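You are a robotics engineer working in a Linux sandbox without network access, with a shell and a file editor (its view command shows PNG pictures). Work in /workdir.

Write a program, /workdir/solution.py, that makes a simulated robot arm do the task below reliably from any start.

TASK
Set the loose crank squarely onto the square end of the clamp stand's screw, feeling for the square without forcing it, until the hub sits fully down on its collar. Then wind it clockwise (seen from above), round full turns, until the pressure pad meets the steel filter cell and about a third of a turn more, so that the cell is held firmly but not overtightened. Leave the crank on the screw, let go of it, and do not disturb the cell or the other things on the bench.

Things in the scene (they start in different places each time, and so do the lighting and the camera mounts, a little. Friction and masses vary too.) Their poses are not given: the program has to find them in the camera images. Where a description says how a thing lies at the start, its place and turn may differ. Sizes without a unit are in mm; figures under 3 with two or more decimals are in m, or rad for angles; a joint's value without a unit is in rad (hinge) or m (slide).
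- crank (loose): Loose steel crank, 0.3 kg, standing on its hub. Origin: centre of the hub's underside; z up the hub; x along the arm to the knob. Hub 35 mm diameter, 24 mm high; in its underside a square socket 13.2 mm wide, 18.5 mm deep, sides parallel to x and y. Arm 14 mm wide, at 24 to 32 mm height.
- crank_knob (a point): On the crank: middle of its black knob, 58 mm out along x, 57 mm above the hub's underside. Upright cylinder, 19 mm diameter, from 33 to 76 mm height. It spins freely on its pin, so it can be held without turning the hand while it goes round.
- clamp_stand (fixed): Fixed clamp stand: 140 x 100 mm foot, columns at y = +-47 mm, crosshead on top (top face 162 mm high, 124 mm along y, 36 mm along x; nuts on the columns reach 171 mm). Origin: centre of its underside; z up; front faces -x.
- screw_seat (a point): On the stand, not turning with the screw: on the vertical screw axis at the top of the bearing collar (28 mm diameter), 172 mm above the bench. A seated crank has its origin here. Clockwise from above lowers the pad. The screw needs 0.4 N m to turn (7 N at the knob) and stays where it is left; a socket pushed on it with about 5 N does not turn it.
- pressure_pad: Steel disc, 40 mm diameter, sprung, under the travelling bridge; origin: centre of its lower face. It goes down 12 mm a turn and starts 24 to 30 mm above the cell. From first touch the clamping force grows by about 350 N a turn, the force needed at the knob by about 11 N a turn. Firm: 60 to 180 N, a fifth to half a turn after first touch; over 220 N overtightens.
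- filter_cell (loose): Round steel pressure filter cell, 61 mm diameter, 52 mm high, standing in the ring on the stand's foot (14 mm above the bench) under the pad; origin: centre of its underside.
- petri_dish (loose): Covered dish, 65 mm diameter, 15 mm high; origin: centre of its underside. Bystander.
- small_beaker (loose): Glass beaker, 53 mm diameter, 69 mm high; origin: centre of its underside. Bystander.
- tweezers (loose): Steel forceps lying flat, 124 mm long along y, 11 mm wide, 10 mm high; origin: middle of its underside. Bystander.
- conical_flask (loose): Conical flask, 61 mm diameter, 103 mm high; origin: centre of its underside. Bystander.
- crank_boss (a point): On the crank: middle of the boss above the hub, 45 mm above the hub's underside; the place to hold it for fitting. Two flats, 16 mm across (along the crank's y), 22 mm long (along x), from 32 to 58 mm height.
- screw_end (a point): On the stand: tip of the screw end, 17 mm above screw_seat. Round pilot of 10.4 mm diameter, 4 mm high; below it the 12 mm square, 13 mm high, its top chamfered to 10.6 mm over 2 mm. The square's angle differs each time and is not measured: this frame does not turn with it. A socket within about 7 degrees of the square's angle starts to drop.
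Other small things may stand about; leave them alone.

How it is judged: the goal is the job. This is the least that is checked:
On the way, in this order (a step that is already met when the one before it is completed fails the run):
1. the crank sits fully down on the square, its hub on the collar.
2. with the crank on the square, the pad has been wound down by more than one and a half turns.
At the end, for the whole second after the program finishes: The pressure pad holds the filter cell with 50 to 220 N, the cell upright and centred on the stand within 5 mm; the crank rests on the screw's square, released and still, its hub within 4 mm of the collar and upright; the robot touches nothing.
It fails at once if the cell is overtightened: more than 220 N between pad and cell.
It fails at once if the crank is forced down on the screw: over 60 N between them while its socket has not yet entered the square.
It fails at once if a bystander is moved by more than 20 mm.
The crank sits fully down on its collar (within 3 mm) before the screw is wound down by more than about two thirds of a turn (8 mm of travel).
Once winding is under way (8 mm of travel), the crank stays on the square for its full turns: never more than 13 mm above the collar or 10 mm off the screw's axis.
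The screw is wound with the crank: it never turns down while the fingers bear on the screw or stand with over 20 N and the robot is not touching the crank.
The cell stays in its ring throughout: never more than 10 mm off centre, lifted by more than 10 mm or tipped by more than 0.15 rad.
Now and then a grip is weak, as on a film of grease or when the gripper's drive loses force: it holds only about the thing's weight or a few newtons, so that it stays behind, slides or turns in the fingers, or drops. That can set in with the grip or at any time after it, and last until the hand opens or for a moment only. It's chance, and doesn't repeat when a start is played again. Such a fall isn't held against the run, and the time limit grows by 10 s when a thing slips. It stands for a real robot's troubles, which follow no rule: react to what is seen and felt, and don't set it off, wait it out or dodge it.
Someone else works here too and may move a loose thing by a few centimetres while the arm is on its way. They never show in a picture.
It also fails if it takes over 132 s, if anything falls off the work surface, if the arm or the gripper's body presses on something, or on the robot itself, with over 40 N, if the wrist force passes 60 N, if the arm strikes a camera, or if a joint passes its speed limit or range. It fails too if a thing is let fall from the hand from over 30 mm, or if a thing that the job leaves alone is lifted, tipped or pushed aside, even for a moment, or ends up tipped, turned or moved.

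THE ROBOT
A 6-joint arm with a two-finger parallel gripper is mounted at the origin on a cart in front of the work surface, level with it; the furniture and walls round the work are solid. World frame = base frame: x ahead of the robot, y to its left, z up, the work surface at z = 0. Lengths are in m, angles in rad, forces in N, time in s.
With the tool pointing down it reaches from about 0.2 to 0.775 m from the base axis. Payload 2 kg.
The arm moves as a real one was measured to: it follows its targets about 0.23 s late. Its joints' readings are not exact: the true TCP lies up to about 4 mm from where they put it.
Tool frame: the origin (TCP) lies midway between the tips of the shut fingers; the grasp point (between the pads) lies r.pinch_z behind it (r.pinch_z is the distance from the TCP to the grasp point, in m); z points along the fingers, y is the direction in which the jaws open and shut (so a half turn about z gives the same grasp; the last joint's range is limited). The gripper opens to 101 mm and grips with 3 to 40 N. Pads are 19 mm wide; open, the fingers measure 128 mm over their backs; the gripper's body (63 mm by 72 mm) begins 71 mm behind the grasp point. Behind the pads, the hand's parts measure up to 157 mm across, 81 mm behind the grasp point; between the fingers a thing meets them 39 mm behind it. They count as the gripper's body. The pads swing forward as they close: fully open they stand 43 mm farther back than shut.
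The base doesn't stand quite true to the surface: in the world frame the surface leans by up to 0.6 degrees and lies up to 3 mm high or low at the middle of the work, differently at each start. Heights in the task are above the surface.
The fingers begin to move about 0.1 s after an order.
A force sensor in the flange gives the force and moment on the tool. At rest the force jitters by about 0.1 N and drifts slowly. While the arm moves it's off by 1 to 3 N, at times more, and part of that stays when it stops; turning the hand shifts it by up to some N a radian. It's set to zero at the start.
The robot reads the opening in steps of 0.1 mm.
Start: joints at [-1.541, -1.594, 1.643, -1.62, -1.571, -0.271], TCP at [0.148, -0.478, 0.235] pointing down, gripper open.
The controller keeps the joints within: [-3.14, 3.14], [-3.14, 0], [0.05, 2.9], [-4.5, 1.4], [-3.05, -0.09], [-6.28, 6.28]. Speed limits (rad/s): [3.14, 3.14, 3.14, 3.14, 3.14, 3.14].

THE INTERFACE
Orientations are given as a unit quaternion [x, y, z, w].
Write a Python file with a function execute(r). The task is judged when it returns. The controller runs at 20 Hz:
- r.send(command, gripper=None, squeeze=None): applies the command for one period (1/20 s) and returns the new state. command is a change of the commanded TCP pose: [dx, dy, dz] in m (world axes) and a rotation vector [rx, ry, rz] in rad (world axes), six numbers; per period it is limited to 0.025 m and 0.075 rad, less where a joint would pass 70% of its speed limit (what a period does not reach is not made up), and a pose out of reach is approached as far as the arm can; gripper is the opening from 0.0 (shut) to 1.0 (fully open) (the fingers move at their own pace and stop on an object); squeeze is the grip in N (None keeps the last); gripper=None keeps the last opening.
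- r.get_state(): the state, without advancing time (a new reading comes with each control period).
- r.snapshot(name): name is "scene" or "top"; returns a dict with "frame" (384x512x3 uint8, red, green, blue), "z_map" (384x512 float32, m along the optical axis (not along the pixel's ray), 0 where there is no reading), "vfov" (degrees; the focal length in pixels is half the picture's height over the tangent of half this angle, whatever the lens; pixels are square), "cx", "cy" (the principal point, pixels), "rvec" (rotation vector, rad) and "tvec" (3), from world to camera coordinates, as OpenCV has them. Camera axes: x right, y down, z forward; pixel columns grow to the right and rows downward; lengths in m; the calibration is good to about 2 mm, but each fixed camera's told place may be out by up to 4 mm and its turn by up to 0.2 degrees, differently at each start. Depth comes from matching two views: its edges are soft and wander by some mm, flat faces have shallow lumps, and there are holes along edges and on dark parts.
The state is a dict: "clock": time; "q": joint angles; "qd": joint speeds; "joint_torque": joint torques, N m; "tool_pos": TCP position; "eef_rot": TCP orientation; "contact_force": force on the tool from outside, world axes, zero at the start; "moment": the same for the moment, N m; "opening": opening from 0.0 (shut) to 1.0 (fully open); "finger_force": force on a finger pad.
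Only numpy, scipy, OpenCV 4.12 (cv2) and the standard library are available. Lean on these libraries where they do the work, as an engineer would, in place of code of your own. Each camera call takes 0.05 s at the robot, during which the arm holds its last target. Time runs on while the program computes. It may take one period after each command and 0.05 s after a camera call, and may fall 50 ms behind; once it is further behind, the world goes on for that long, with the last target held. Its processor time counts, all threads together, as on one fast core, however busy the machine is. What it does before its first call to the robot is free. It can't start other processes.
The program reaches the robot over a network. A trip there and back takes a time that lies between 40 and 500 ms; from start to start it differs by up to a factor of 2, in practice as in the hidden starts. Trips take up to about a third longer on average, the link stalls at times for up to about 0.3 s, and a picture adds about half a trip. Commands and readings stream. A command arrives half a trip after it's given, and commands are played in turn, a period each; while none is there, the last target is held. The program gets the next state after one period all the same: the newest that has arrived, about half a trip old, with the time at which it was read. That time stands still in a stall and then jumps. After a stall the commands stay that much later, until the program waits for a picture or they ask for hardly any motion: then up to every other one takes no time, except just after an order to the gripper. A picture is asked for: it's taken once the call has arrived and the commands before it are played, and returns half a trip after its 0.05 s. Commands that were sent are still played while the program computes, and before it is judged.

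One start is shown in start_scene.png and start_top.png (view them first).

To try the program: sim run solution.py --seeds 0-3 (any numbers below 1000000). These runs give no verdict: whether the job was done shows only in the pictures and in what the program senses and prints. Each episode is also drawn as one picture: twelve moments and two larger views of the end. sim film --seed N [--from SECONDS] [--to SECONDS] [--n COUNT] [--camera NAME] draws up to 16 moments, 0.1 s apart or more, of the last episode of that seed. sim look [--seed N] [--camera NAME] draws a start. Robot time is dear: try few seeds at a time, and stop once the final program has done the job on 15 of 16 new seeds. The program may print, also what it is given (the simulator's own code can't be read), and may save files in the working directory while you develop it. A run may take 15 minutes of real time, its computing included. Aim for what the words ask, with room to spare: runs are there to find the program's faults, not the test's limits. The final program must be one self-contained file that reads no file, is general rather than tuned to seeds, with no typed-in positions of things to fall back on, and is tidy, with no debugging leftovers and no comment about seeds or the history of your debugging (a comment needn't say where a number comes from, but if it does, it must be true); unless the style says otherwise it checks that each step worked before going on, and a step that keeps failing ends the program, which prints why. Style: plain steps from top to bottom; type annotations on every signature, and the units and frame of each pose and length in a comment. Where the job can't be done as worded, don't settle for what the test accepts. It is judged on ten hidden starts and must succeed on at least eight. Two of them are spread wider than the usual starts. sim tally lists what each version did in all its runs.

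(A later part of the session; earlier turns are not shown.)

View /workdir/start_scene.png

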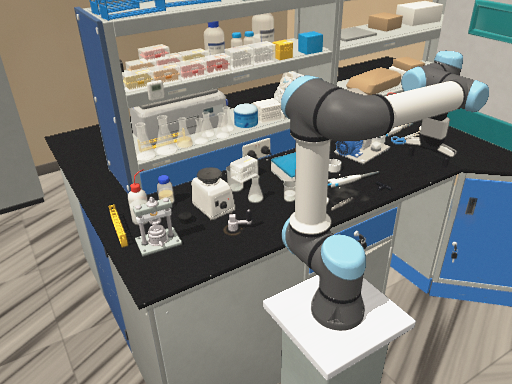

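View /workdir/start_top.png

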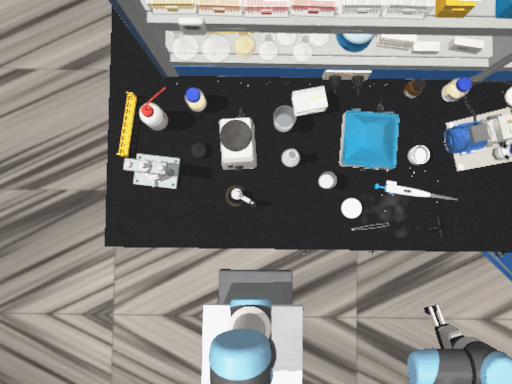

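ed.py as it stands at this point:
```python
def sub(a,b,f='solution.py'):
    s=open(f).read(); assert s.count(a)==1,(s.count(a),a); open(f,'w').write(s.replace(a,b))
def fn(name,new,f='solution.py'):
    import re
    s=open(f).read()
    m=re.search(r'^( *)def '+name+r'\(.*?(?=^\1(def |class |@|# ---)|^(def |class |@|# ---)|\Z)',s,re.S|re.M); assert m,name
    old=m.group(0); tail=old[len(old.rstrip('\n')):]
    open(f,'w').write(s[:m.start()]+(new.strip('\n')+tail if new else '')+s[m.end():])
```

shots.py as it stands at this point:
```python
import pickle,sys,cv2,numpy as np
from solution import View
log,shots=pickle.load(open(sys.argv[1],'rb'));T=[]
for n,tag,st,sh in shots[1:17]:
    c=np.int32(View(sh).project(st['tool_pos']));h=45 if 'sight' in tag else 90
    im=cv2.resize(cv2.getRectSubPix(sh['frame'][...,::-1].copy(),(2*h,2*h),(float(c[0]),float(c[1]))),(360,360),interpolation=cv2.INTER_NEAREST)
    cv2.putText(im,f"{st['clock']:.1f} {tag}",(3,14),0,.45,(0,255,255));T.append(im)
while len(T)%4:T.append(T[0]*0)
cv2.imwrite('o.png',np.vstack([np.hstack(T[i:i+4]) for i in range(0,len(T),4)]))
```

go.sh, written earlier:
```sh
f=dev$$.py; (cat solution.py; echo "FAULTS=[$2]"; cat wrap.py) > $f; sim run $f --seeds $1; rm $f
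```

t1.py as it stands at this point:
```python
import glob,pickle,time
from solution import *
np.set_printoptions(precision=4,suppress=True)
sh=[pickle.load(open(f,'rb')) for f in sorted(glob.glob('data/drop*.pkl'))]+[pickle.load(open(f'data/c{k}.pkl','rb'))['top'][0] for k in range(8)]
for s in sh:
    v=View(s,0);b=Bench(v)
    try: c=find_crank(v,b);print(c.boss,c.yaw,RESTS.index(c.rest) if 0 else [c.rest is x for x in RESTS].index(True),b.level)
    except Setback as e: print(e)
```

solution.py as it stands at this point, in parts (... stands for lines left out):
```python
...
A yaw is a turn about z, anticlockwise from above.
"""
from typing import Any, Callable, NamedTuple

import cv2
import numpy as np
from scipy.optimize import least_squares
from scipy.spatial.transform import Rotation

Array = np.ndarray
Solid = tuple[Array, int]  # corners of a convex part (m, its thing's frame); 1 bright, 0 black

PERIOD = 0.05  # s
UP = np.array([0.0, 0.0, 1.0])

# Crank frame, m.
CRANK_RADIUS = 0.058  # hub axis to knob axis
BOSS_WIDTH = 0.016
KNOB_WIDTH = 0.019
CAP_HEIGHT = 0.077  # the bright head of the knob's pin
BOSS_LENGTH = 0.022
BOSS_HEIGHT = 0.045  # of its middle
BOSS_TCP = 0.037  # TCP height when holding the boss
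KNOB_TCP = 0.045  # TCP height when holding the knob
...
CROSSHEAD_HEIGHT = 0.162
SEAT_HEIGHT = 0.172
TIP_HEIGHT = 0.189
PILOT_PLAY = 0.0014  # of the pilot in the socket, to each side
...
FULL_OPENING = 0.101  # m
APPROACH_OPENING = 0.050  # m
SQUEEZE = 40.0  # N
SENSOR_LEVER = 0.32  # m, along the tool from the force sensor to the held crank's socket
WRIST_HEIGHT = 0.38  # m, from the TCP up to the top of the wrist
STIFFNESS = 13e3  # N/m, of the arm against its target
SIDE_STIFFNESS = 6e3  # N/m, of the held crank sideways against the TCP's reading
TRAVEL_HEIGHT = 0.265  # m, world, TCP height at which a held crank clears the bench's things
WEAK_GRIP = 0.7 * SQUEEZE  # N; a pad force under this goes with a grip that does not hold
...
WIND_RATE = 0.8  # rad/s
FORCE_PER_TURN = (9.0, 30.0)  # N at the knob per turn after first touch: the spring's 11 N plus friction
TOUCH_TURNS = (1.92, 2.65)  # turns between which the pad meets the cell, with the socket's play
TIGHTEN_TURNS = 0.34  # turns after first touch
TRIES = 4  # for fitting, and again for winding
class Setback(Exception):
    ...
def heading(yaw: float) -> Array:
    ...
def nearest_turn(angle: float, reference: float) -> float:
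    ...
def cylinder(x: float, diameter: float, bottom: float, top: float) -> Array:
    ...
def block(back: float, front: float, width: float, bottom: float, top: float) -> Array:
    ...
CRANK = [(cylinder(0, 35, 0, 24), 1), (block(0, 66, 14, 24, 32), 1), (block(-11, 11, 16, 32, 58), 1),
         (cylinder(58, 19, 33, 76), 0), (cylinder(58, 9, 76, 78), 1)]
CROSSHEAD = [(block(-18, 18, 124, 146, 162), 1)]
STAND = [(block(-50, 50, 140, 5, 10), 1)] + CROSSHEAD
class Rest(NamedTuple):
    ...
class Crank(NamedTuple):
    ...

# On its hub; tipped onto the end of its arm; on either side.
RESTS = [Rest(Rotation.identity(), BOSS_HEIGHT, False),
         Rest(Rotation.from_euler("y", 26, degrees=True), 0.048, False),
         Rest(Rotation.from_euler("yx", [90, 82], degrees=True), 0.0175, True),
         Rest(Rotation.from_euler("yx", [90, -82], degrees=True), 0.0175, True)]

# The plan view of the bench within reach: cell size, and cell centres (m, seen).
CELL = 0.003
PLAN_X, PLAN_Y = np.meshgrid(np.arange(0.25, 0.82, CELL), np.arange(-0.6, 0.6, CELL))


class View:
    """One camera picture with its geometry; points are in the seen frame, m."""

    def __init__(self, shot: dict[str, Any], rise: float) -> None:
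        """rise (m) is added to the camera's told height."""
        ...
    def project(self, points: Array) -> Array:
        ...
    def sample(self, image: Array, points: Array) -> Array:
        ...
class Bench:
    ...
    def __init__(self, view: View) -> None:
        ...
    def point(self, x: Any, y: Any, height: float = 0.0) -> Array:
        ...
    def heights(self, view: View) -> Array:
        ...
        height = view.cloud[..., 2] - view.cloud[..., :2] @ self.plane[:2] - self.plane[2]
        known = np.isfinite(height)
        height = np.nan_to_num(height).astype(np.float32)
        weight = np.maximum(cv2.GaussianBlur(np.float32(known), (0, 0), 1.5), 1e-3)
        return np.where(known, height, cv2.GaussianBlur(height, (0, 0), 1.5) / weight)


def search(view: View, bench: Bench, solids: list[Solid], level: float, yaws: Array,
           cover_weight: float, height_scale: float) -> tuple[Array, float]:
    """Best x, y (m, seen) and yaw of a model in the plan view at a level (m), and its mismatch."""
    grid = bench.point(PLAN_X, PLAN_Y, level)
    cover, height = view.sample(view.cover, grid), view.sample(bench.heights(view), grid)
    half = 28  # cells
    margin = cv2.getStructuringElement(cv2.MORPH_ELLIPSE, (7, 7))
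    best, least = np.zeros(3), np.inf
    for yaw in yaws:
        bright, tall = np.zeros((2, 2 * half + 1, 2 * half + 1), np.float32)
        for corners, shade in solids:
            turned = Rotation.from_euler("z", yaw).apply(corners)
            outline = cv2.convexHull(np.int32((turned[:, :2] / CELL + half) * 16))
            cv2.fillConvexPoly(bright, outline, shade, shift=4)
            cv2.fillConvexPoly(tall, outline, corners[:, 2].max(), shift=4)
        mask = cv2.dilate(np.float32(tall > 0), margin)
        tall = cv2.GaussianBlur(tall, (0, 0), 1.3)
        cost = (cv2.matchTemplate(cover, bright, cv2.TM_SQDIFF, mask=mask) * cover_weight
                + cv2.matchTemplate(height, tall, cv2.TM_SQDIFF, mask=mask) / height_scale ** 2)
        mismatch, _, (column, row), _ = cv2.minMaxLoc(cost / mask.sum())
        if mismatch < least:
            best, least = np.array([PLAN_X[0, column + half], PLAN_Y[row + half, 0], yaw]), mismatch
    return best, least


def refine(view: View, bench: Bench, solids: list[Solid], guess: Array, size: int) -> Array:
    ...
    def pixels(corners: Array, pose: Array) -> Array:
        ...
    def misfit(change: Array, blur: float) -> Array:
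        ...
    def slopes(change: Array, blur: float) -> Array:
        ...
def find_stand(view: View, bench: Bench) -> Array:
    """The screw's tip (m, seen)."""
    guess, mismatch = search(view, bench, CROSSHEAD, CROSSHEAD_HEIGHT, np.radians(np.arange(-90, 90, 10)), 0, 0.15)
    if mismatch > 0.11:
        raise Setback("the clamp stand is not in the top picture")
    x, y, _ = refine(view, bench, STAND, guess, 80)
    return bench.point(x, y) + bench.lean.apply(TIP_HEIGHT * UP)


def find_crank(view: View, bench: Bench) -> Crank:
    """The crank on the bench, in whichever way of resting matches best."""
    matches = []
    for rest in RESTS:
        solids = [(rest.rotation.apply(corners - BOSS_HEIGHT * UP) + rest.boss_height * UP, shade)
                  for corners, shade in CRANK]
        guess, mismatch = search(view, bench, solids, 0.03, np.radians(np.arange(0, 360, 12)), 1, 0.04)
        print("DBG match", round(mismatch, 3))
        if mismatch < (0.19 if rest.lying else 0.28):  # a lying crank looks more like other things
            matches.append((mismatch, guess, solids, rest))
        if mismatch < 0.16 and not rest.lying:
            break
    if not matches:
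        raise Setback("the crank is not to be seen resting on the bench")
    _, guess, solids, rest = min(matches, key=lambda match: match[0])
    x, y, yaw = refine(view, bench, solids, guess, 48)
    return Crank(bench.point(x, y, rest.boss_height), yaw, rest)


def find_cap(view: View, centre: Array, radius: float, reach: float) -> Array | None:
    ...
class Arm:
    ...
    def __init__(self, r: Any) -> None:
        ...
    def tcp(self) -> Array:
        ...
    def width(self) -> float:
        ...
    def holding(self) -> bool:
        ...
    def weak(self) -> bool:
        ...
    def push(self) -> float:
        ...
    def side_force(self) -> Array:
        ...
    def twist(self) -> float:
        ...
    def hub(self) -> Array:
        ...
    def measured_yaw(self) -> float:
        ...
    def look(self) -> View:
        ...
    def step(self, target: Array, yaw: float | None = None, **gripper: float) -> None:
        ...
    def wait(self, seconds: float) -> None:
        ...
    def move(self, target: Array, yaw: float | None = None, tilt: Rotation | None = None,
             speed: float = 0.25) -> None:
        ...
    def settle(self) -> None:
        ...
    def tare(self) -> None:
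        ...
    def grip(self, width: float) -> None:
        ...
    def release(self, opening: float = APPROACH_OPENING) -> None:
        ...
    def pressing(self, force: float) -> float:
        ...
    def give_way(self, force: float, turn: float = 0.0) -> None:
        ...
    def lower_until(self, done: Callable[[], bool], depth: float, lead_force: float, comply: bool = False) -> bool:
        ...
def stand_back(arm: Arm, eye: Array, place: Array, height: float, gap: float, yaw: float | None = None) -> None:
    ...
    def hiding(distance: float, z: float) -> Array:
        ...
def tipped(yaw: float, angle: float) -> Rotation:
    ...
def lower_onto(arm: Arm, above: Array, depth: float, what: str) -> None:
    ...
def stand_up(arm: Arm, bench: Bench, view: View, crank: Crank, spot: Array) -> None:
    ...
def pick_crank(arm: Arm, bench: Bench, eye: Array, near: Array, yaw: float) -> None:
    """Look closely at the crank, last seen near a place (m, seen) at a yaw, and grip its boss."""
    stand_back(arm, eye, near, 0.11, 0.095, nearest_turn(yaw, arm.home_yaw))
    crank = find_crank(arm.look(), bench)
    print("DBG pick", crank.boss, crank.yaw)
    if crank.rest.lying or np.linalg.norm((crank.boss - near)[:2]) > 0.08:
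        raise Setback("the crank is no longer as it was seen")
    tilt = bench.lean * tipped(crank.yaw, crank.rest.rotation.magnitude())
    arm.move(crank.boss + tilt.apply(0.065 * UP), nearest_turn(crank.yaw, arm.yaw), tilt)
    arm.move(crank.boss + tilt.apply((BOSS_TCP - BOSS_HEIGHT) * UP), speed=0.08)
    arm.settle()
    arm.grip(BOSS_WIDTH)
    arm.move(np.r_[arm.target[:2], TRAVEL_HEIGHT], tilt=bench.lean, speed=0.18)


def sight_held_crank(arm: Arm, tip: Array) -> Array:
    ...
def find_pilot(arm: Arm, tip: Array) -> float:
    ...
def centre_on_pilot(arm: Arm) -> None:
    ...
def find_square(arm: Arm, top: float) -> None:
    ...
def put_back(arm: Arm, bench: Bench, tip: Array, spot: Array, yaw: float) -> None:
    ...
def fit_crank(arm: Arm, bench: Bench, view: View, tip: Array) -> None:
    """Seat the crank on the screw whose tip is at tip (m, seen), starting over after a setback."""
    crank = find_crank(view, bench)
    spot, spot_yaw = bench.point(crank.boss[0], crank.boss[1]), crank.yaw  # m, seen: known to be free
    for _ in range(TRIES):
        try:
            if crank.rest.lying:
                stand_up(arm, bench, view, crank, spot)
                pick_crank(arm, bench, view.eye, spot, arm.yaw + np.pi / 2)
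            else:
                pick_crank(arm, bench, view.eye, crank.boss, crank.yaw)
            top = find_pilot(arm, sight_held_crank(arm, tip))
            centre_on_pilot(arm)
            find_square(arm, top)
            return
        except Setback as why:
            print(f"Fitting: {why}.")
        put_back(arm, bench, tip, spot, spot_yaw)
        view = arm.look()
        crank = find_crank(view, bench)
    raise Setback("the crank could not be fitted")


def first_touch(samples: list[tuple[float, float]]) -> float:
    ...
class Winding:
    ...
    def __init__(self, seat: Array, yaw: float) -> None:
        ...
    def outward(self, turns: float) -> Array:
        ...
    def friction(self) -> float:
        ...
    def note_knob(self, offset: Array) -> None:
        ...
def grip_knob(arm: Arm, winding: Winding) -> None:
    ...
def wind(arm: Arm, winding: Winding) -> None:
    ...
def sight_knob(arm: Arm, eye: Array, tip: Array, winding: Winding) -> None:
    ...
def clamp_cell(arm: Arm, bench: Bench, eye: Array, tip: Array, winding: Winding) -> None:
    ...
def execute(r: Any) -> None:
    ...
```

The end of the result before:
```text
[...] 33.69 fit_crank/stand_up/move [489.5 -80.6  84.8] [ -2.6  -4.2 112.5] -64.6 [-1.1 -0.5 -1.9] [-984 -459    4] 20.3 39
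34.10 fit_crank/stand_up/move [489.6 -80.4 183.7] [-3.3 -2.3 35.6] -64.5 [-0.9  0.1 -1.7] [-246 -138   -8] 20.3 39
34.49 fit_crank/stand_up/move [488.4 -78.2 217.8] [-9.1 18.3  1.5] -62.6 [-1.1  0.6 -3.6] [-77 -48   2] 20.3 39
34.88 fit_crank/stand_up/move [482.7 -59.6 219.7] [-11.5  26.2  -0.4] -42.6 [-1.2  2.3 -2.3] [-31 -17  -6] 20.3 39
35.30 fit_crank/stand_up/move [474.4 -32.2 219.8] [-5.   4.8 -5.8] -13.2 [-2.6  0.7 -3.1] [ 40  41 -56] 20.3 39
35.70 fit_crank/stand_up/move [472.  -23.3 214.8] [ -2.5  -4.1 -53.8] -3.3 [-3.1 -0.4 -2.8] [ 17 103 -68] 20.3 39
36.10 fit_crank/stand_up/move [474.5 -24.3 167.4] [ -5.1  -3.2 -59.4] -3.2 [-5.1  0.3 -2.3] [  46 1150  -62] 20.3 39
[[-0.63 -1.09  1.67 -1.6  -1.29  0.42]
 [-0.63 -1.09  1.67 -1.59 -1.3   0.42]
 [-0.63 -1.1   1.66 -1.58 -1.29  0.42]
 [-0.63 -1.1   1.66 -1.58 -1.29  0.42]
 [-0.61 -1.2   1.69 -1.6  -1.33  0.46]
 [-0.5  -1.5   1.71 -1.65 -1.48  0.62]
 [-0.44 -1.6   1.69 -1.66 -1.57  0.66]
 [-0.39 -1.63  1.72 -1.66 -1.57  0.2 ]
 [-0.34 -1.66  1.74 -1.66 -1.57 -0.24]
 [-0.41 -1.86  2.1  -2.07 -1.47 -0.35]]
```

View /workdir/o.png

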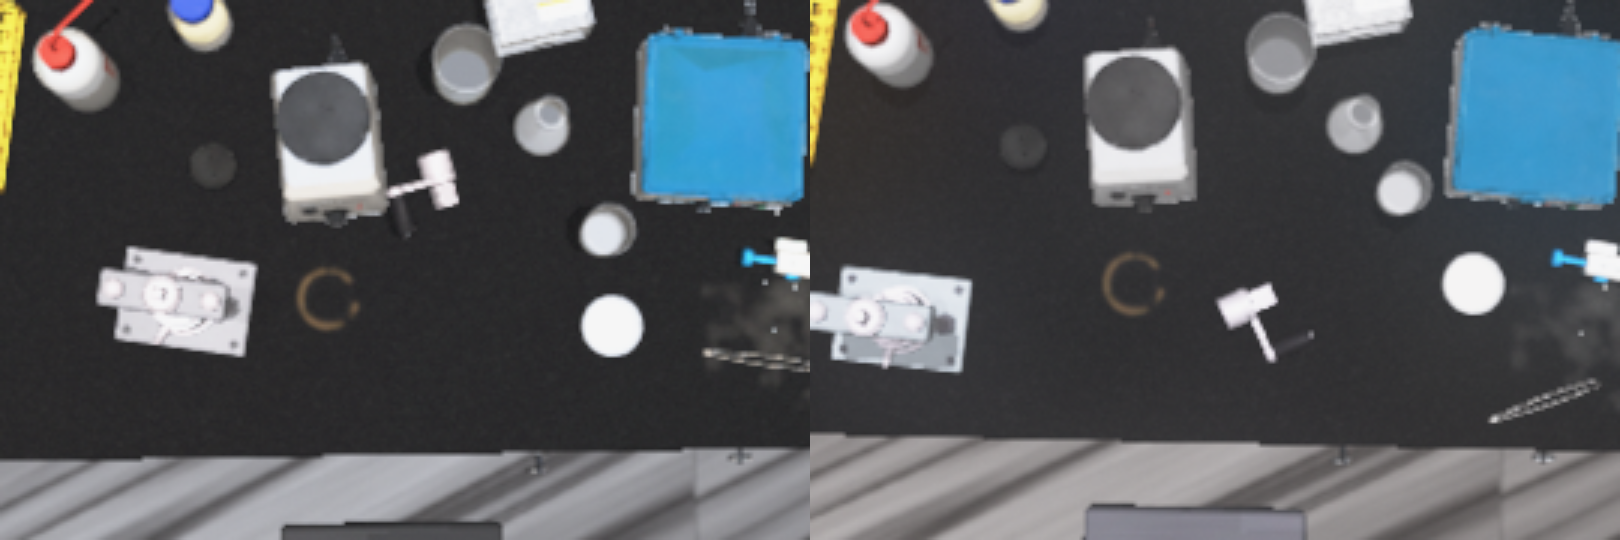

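```bash
cd /workdir; python3 - <<'E'
from ed import *
sub('''def search(view: View, bench: Bench, solids: list[Solid], level: float, yaws: Array,
           cover_weight: float, height_scale: float) -> tuple[Array, float]:
    """Best x, y (m, seen) and yaw of a model in the plan view at a level (m), and its mismatch."""
    grid = bench.point(PLAN_X, PLAN_Y, level)
    cover, height = view.sample(view.cover, grid), view.sample(bench.heights(view), grid)
    half = 28  # cells
''','''def search(view: View, bench: Bench, solids: list[Solid], level: float, area: Area, yaws: Array,
           cover_weight: float, height_scale: float) -> tuple[Array, float]:
    """Best x, y (m, seen) and yaw of a model in the plan view of an area, and its mismatch.

    The plan is true at a level (m) above the bench; a height error of height_scale (m) counts 1."""
    half = 28  # cells from a template's middle to its edge
    xs, ys = (np.arange(low - half * CELL, high + half * CELL, CELL) for low, high in zip(*area))
    grid = bench.point(*np.meshgrid(xs, ys), level)
    cover, height = view.sample(view.cover, grid), view.sample(bench.heights(view), grid)
''')
sub('PLAN_X[0, column + half], PLAN_Y[row + half, 0]','xs[column + half], ys[row + half]')
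sub('''# The plan view of the bench within reach: cell size, and cell centres (m, seen).
CELL = 0.003
PLAN_X, PLAN_Y = np.meshgrid(np.arange(0.25, 0.82, CELL), np.arange(-0.6, 0.6, CELL))
''','''CELL = 0.003  # m, of plan views
WORKSPACE = (np.array([0.3, -0.55]), np.array([0.76, 0.55]))  # the bench within the arm's reach
''')
sub('''
PERIOD = 0.05''','''Area = tuple[Array, Array]  # least and greatest x, y (m, seen)

PERIOD = 0.05''')
sub('''CROSSHEAD_HEIGHT, np.radians(np.arange(-90, 90, 10)), 0, 0.15)''','''CROSSHEAD_HEIGHT, WORKSPACE,
                             np.radians(np.arange(-90, 90, 10)), cover_weight=0, height_scale=0.15)''')
sub('''def find_crank(view: View, bench: Bench) -> Crank:
    """The crank on the bench,''','''def around(places: list[Array], margin: float) -> Area:
    """The part of the workspace within a margin (m) of the places (m, seen)."""
    return (np.maximum(np.min(places, axis=0)[:2] - margin, WORKSPACE[0]),
            np.minimum(np.max(places, axis=0)[:2] + margin, WORKSPACE[1]))


def find_crank(view: View, bench: Bench, area: Area) -> Crank:
    """The crank in an area of the bench,''')
sub('''0.03, np.radians(np.arange(0, 360, 12)), 1, 0.04)''','''0.03, area,
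                                 np.radians(np.arange(0, 360, 10)), cover_weight=1, height_scale=0.04)''')
sub('0.19 if rest.lying','0.23 if rest.lying')
sub('crank = find_crank(arm.look(), bench)','crank = find_crank(arm.look(), bench, around([near], 0.08))')
sub(''' or np.linalg.norm((crank.boss - near)[:2]) > 0.08:
        raise Setback("the crank is no longer as it was seen")''',''':
        raise Setback("the crank lies on its side")''')
sub('''    crank = find_crank(view, bench)
    spot,''','''    crank = find_crank(view, bench, WORKSPACE)
    spot,''')
sub('''        crank = find_crank(view, bench)
    raise''','''        crank = find_crank(view, bench, around([spot, tip], 0.18))
    raise''')
fn('stand_up','''
def clearance(view: View, tcp: Array, tilt: Rotation) -> float:
    """Least distance (m) from the axis of a hand at tcp (m, seen) to tall things; 0 if too near the base."""
    axis = tcp + np.outer(np.arange(0.09, WRIST_HEIGHT, 0.03), tilt.apply(UP))
    if np.linalg.norm(axis[-1, :2]) < 0.3:
        return 0.0
    tall = view.cloud[np.nan_to_num(view.cloud[..., 2]) > 0.05]
    return float(KDTree(tall).query(axis)[0].min())


def stand_up(arm: Arm, bench: Bench, view: View, crank: Crank, spot: Array) -> None:
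    """Grip the lying crank by the ends of its boss, and stand it on the bench at spot (m, seen).

    The hand leans one way to grip and the other way to put down, a quarter turn in all."""
    grip_slant, put_slant = np.radians([35, -55])
    along = 0.046  # m, crank frame, the TCP's height
    tcp = bench.point(*(crank.boss + (along - BOSS_HEIGHT) * heading(crank.yaw))[:2], 0.012)
    outward = np.arctan2(spot[1], spot[0])
    room, yaw = max((clearance(view, spot + along * UP, tipped(side, put_slant)), side)
                    for side in outward + np.radians([-85, -65, 65, 85]))
    if min(room, clearance(view, tcp, tipped(crank.yaw, grip_slant))) < 0.055:
        raise Setback("there is no room to stand the fallen crank up")
    arm.move(np.r_[tcp[:2], 0.2], nearest_turn(crank.yaw, yaw), tipped(crank.yaw, grip_slant))
    lower_onto(arm, tcp, 0.025, "the fingers")
    arm.move(arm.tcp + 0.007 * UP)  # room for the pads to swing forward
    arm.grip(BOSS_LENGTH)
    arm.move(np.r_[tcp[:2], 0.22], tilt=Rotation.identity(), speed=0.18)
    arm.move(np.r_[spot[:2], 0.22], yaw)
    arm.move(spot + 0.1 * UP, tilt=tipped(yaw, put_slant), speed=0.07)
    lower_onto(arm, spot + (along + 0.015) * UP, 0.035, "the hub")
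    arm.move(arm.tcp)
    arm.release()
    arm.move(arm.target + arm.tilt.apply(0.07 * UP), speed=0.12)
    arm.move(arm.target + 0.1 * UP, tilt=Rotation.identity(), speed=0.07)
''')
sub('from scipy.spatial.transform','from scipy.spatial import KDTree\nfrom scipy.spatial.transform')
sub("spot, arm.yaw + np.pi / 2)","spot, arm.yaw)")
sub('''        try:
            if crank.rest.lying:
                stand_up(arm, bench, view, crank, spot)
''','''        try:
            if crank.rest.lying:
                stand_up(arm, bench, view, crank, spot)
''')
E
sed -i 's/find_crank(v,b)/find_crank(v,b,around([np.array([.5,-.1,0]),np.array([.5,.3,0])],.18))/' t1.py; sed -i 's/^for s in sh:/sh=sh[:4]+[pickle.load(open("data\/run_226511190_1893.pkl","rb"))[1][2][3],pickle.load(open("data\/run_226385349_1791.pkl","rb"))[1][4][3]]\nfor s in sh:/' t1.py; python3 t1.py;  sh go.sh 5-6 "['sight_held_crank/move',8,dict(gripper=.19)]"
```

```text
DBG match 0.361
DBG match 0.444
DBG match 0.232
DBG match 0.144
[0.4023 0.0853 0.0235] 6.0435633025681845 3 0.005356343346991532
DBG match 0.38
DBG match 0.452
DBG match 0.104
DBG match 0.179
[0.5291 0.0872 0.0177] 1.403012040363589 2 -0.0015867909724540663
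DBG match 0.366
DBG match 0.388
DBG match 0.084
DBG match 0.15
[ 0.4597 -0.0179  0.0192] 3.260084613056397 2 0.0014341614708406336
DBG match 0.485
DBG match 0.465
DBG match 0.257
DBG match 0.297
the crank is not to be seen resting on the bench
DBG match 0.357
DBG match 0.429
DBG match 0.196
DBG match 0.222
[ 0.6071 -0.0669  0.0162] 3.440977846215062 2 -0.001730216679791563
DBG match 0.153
[ 0.468  -0.0239  0.051 ] 0.08861291185428458 0 0.005561489991623869
seed 5: ran (120.06 s, 2.76 s of it while the program computed)
  peaks (forces smoothed over 0.04 s; joint_speed as a share of its limit): {'wrist_N': 26.92, 'joint_speed': 0.56}
  printed:
    DBG match 0.098
    DBG match 0.103
    DBG pick [ 0.4475 -0.1113  0.0445] 1.6474734033630027
    FAULT ['sight_held_crank/move', -1, {'gripper': 0.19}] 11.0167
    Fitting: the grip gave way.
    DBG match 0.408
    DBG match 0.459
    DBG match 0.194
    DBG match 0.217
    DBG match 0.445
    DBG match 0.492
    DBG match 0.289
    DBG match 0.292
    Fitting: the crank is not to be seen resting on the bench.
    DBG match 0.119
    DBG match 0.083
    DBG pick [ 0.4388 -0.12    0.0444] 2.6972043614390078
    DBG sight [-0.0048  0.0025 -0.0072 -0.0007] [-0.0034 -0.0007 -0.0035] [-0.0004 -0.0005 -0.0005 -0.0003  0.0003  0.0003]
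    DBG top 0.0003261899205695695
    DBG drop [ 0.0002  0.0019 -0.0002] [ 0.0063 -0.4169  0.    ]
    DBG centre [ 0.0006 -0.0004] [-0.1873 -3.6618] [4.1862 1.0518]
    DBG square 0.0
    DBG seat 0.01675936445887055
    DBG seated 87.9583
    DBG wound 2.8901892256270583 2.890000000000002 [-0.0009 -0.0002  0.0458] [ 2.8262 13.6163] 8.27095700695386
    DBG knob 2.8418569207528575 0.05724339632096357
    Done: 2.89 turns, the last 0.34 on the cell; knob force up 5.3 N.
    weak (11.4, 0.0) (12.0, 0.0)
    data/run_226726135_1998.pkl
seed 6: ran (101.82 s, 2.1 s of it while the program computed)
  peaks (forces smoothed over 0.04 s; joint_speed as a share of its limit): {'wrist_N': 24.67, 'joint_speed': 0.55}
  printed:
    DBG match 0.097
    DBG match 0.143
    DBG pick [ 0.4715 -0.0227  0.0485] 3.8458177063993317
    FAULT ['sight_held_crank/move', -1, {'gripper': 0.19}] 9.65
    Fitting: the grip gave way.
    DBG match 0.357
    DBG match 0.41
    DBG match 0.169
    DBG match 0.093
    DBG match 0.104
    DBG pick [ 0.4649 -0.0331  0.0485] 5.927662091824638
    DBG sight [-0.0011 -0.0048 -0.0009 -0.0032] [-0.0025 -0.0034  0.0017] [ 0.0003  0.0003 -0.0002  0.0002  0.0001 -0.0001]
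    DBG top 0.0011261252279019252
    DBG drop [0.     0.0012 0.0008] [-0.0927 -0.4405  0.    ]
    DBG centre [ 0.0001 -0.0007] [-1.8921 -4.5074] [2.3249 0.5567]
    DBG square 0.6859999999999988
    DBG seat 0.016877765584439514
    DBG seated 72.425
    DBG wound 2.560041065486859 2.560000000000009 [-0.0013 -0.0006  0.0457] [ 2.5055 13.8741] 8.27574430833059
    DBG knob 2.5089820015193562 0.05727926196543165
    Done: 2.56 turns, the last 0.34 on the cell; knob force up 5.6 N.
    weak (10.1, 0.0) (10.7, 0.0)
    data/run_226709456_1999.pkl
seed 5 drawn, picture: /workdir/pics/film_32_5.png
seed 6 drawn, picture: /workdir/pics/film_32_6.png
2 run
```

```bash
cd /workdir; python3 shots.py data/run_226726135_1998.pkl; python3 - <<'E'
import pickle,numpy as np
log,sh=pickle.load(open('data/run_226726135_1998.pkl','rb'))
p=None
for s in log:
    t=s['tag'].split('/')[:2]
    if t!=p: print(round(s['clock'],1),t,s['q'].round(2));p=t
E
```

View /workdir/o.png

```text
0.0 ['release'] [-1.54 -1.59  1.64 -1.62 -1.57 -0.27]
1.1 ['fit_crank', 'pick_crank'] [-1.54 -1.59  1.64 -1.62 -1.57 -0.27]
10.7 ['fit_crank', 'sight_held_crank'] [-0.54 -1.68  1.8  -1.69 -1.56 -2.19]
11.5 ['fit_crank', 'put_back'] [-0.52 -1.69  1.65 -1.53 -1.56 -2.05]
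18.3 ['fit_crank', 'stand_up'] [-1.54 -1.59  1.63 -1.61 -1.57 -0.27]
48.2 ['fit_crank', 'pick_crank'] [-0.81 -1.64  1.87 -1.69 -1.38 -2.06]
50.4 ['fit_crank', 'put_back'] [-0.58 -1.95  2.28 -2.01 -1.59 -1.82]
56.2 ['fit_crank', 'pick_crank'] [-1.54 -1.59  1.63 -1.61 -1.57 -0.27]
65.2 ['fit_crank', 'sight_held_crank'] [-0.57 -1.69  1.81 -1.68 -1.56  3.02]
72.0 ['fit_crank', 'find_pilot'] [ 0.14 -1.49  1.53 -1.6  -1.56  0.24]
78.0 ['fit_crank', 'centre_on_pilot'] [ 0.14 -1.48  1.54 -1.64 -1.56  0.24]
81.2 ['fit_crank', 'find_square'] [ 0.15 -1.48  1.55 -1.64 -1.56  0.25]
88.0 ['clamp_cell', 'release'] [ 0.14 -1.47  1.58 -1.68 -1.56  0.29]
88.7 ['clamp_cell', 'grip_knob'] [ 0.14 -1.47  1.58 -1.68 -1.56  0.29]
91.5 ['clamp_cell', 'wind'] [ 0.12 -1.36  1.42 -1.64 -1.56  0.26]
115.3 ['sight_knob', 'release'] [ 0.19 -1.35  1.4  -1.63 -1.56  0.33]
115.9 ['sight_knob', 'move'] [ 0.2  -1.35  1.41 -1.63 -1.56  0.34]
116.5 ['sight_knob', 'stand_back'] [ 0.2  -1.35  1.36 -1.58 -1.56  0.34]
Traceback (most recent call last):
  File "/workdir/shots.py", line 5, in <module>
    c=np.int32(View(sh).project(st['tool_pos']));h=45 if 'sight' in tag else 90
               ~~~~^^^^
TypeError: View.__init__() missing 1 required positional argument: 'rise'
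```

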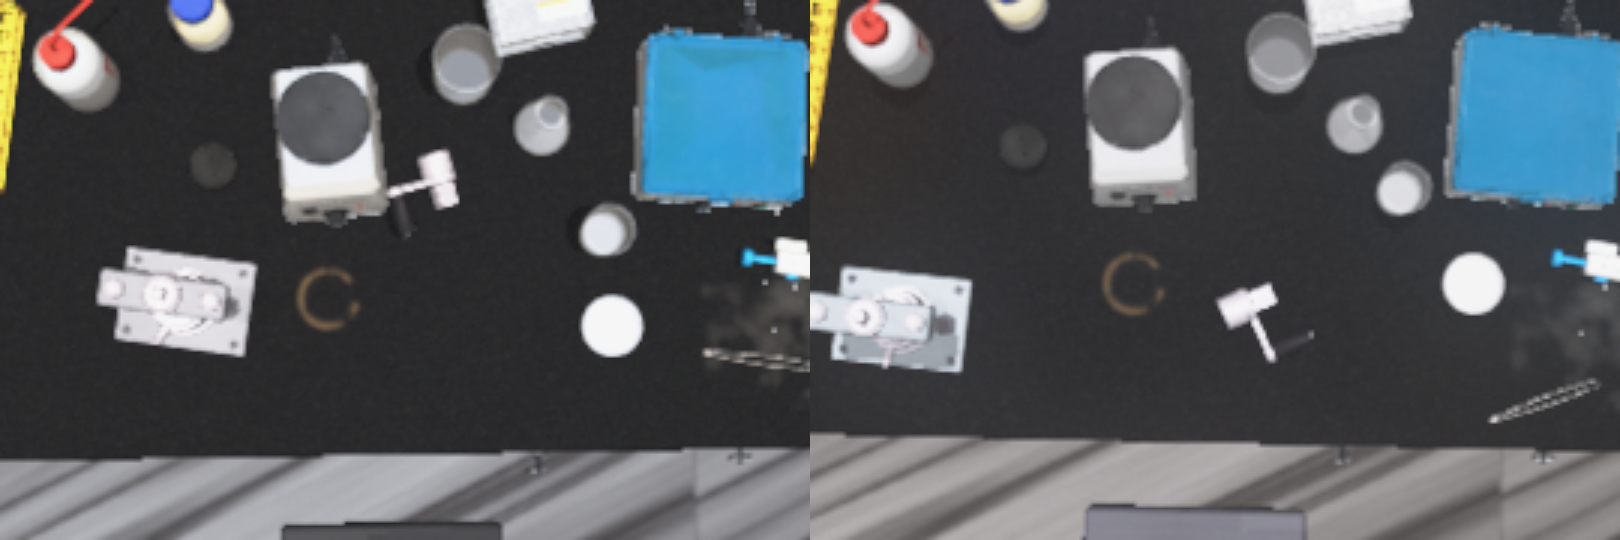

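```bash
cd /workdir; sed -i 's/View(sh)/View(sh,0)/' shots.py; python3 shots.py data/run_226726135_1998.pkl
```

View /workdir/o.png

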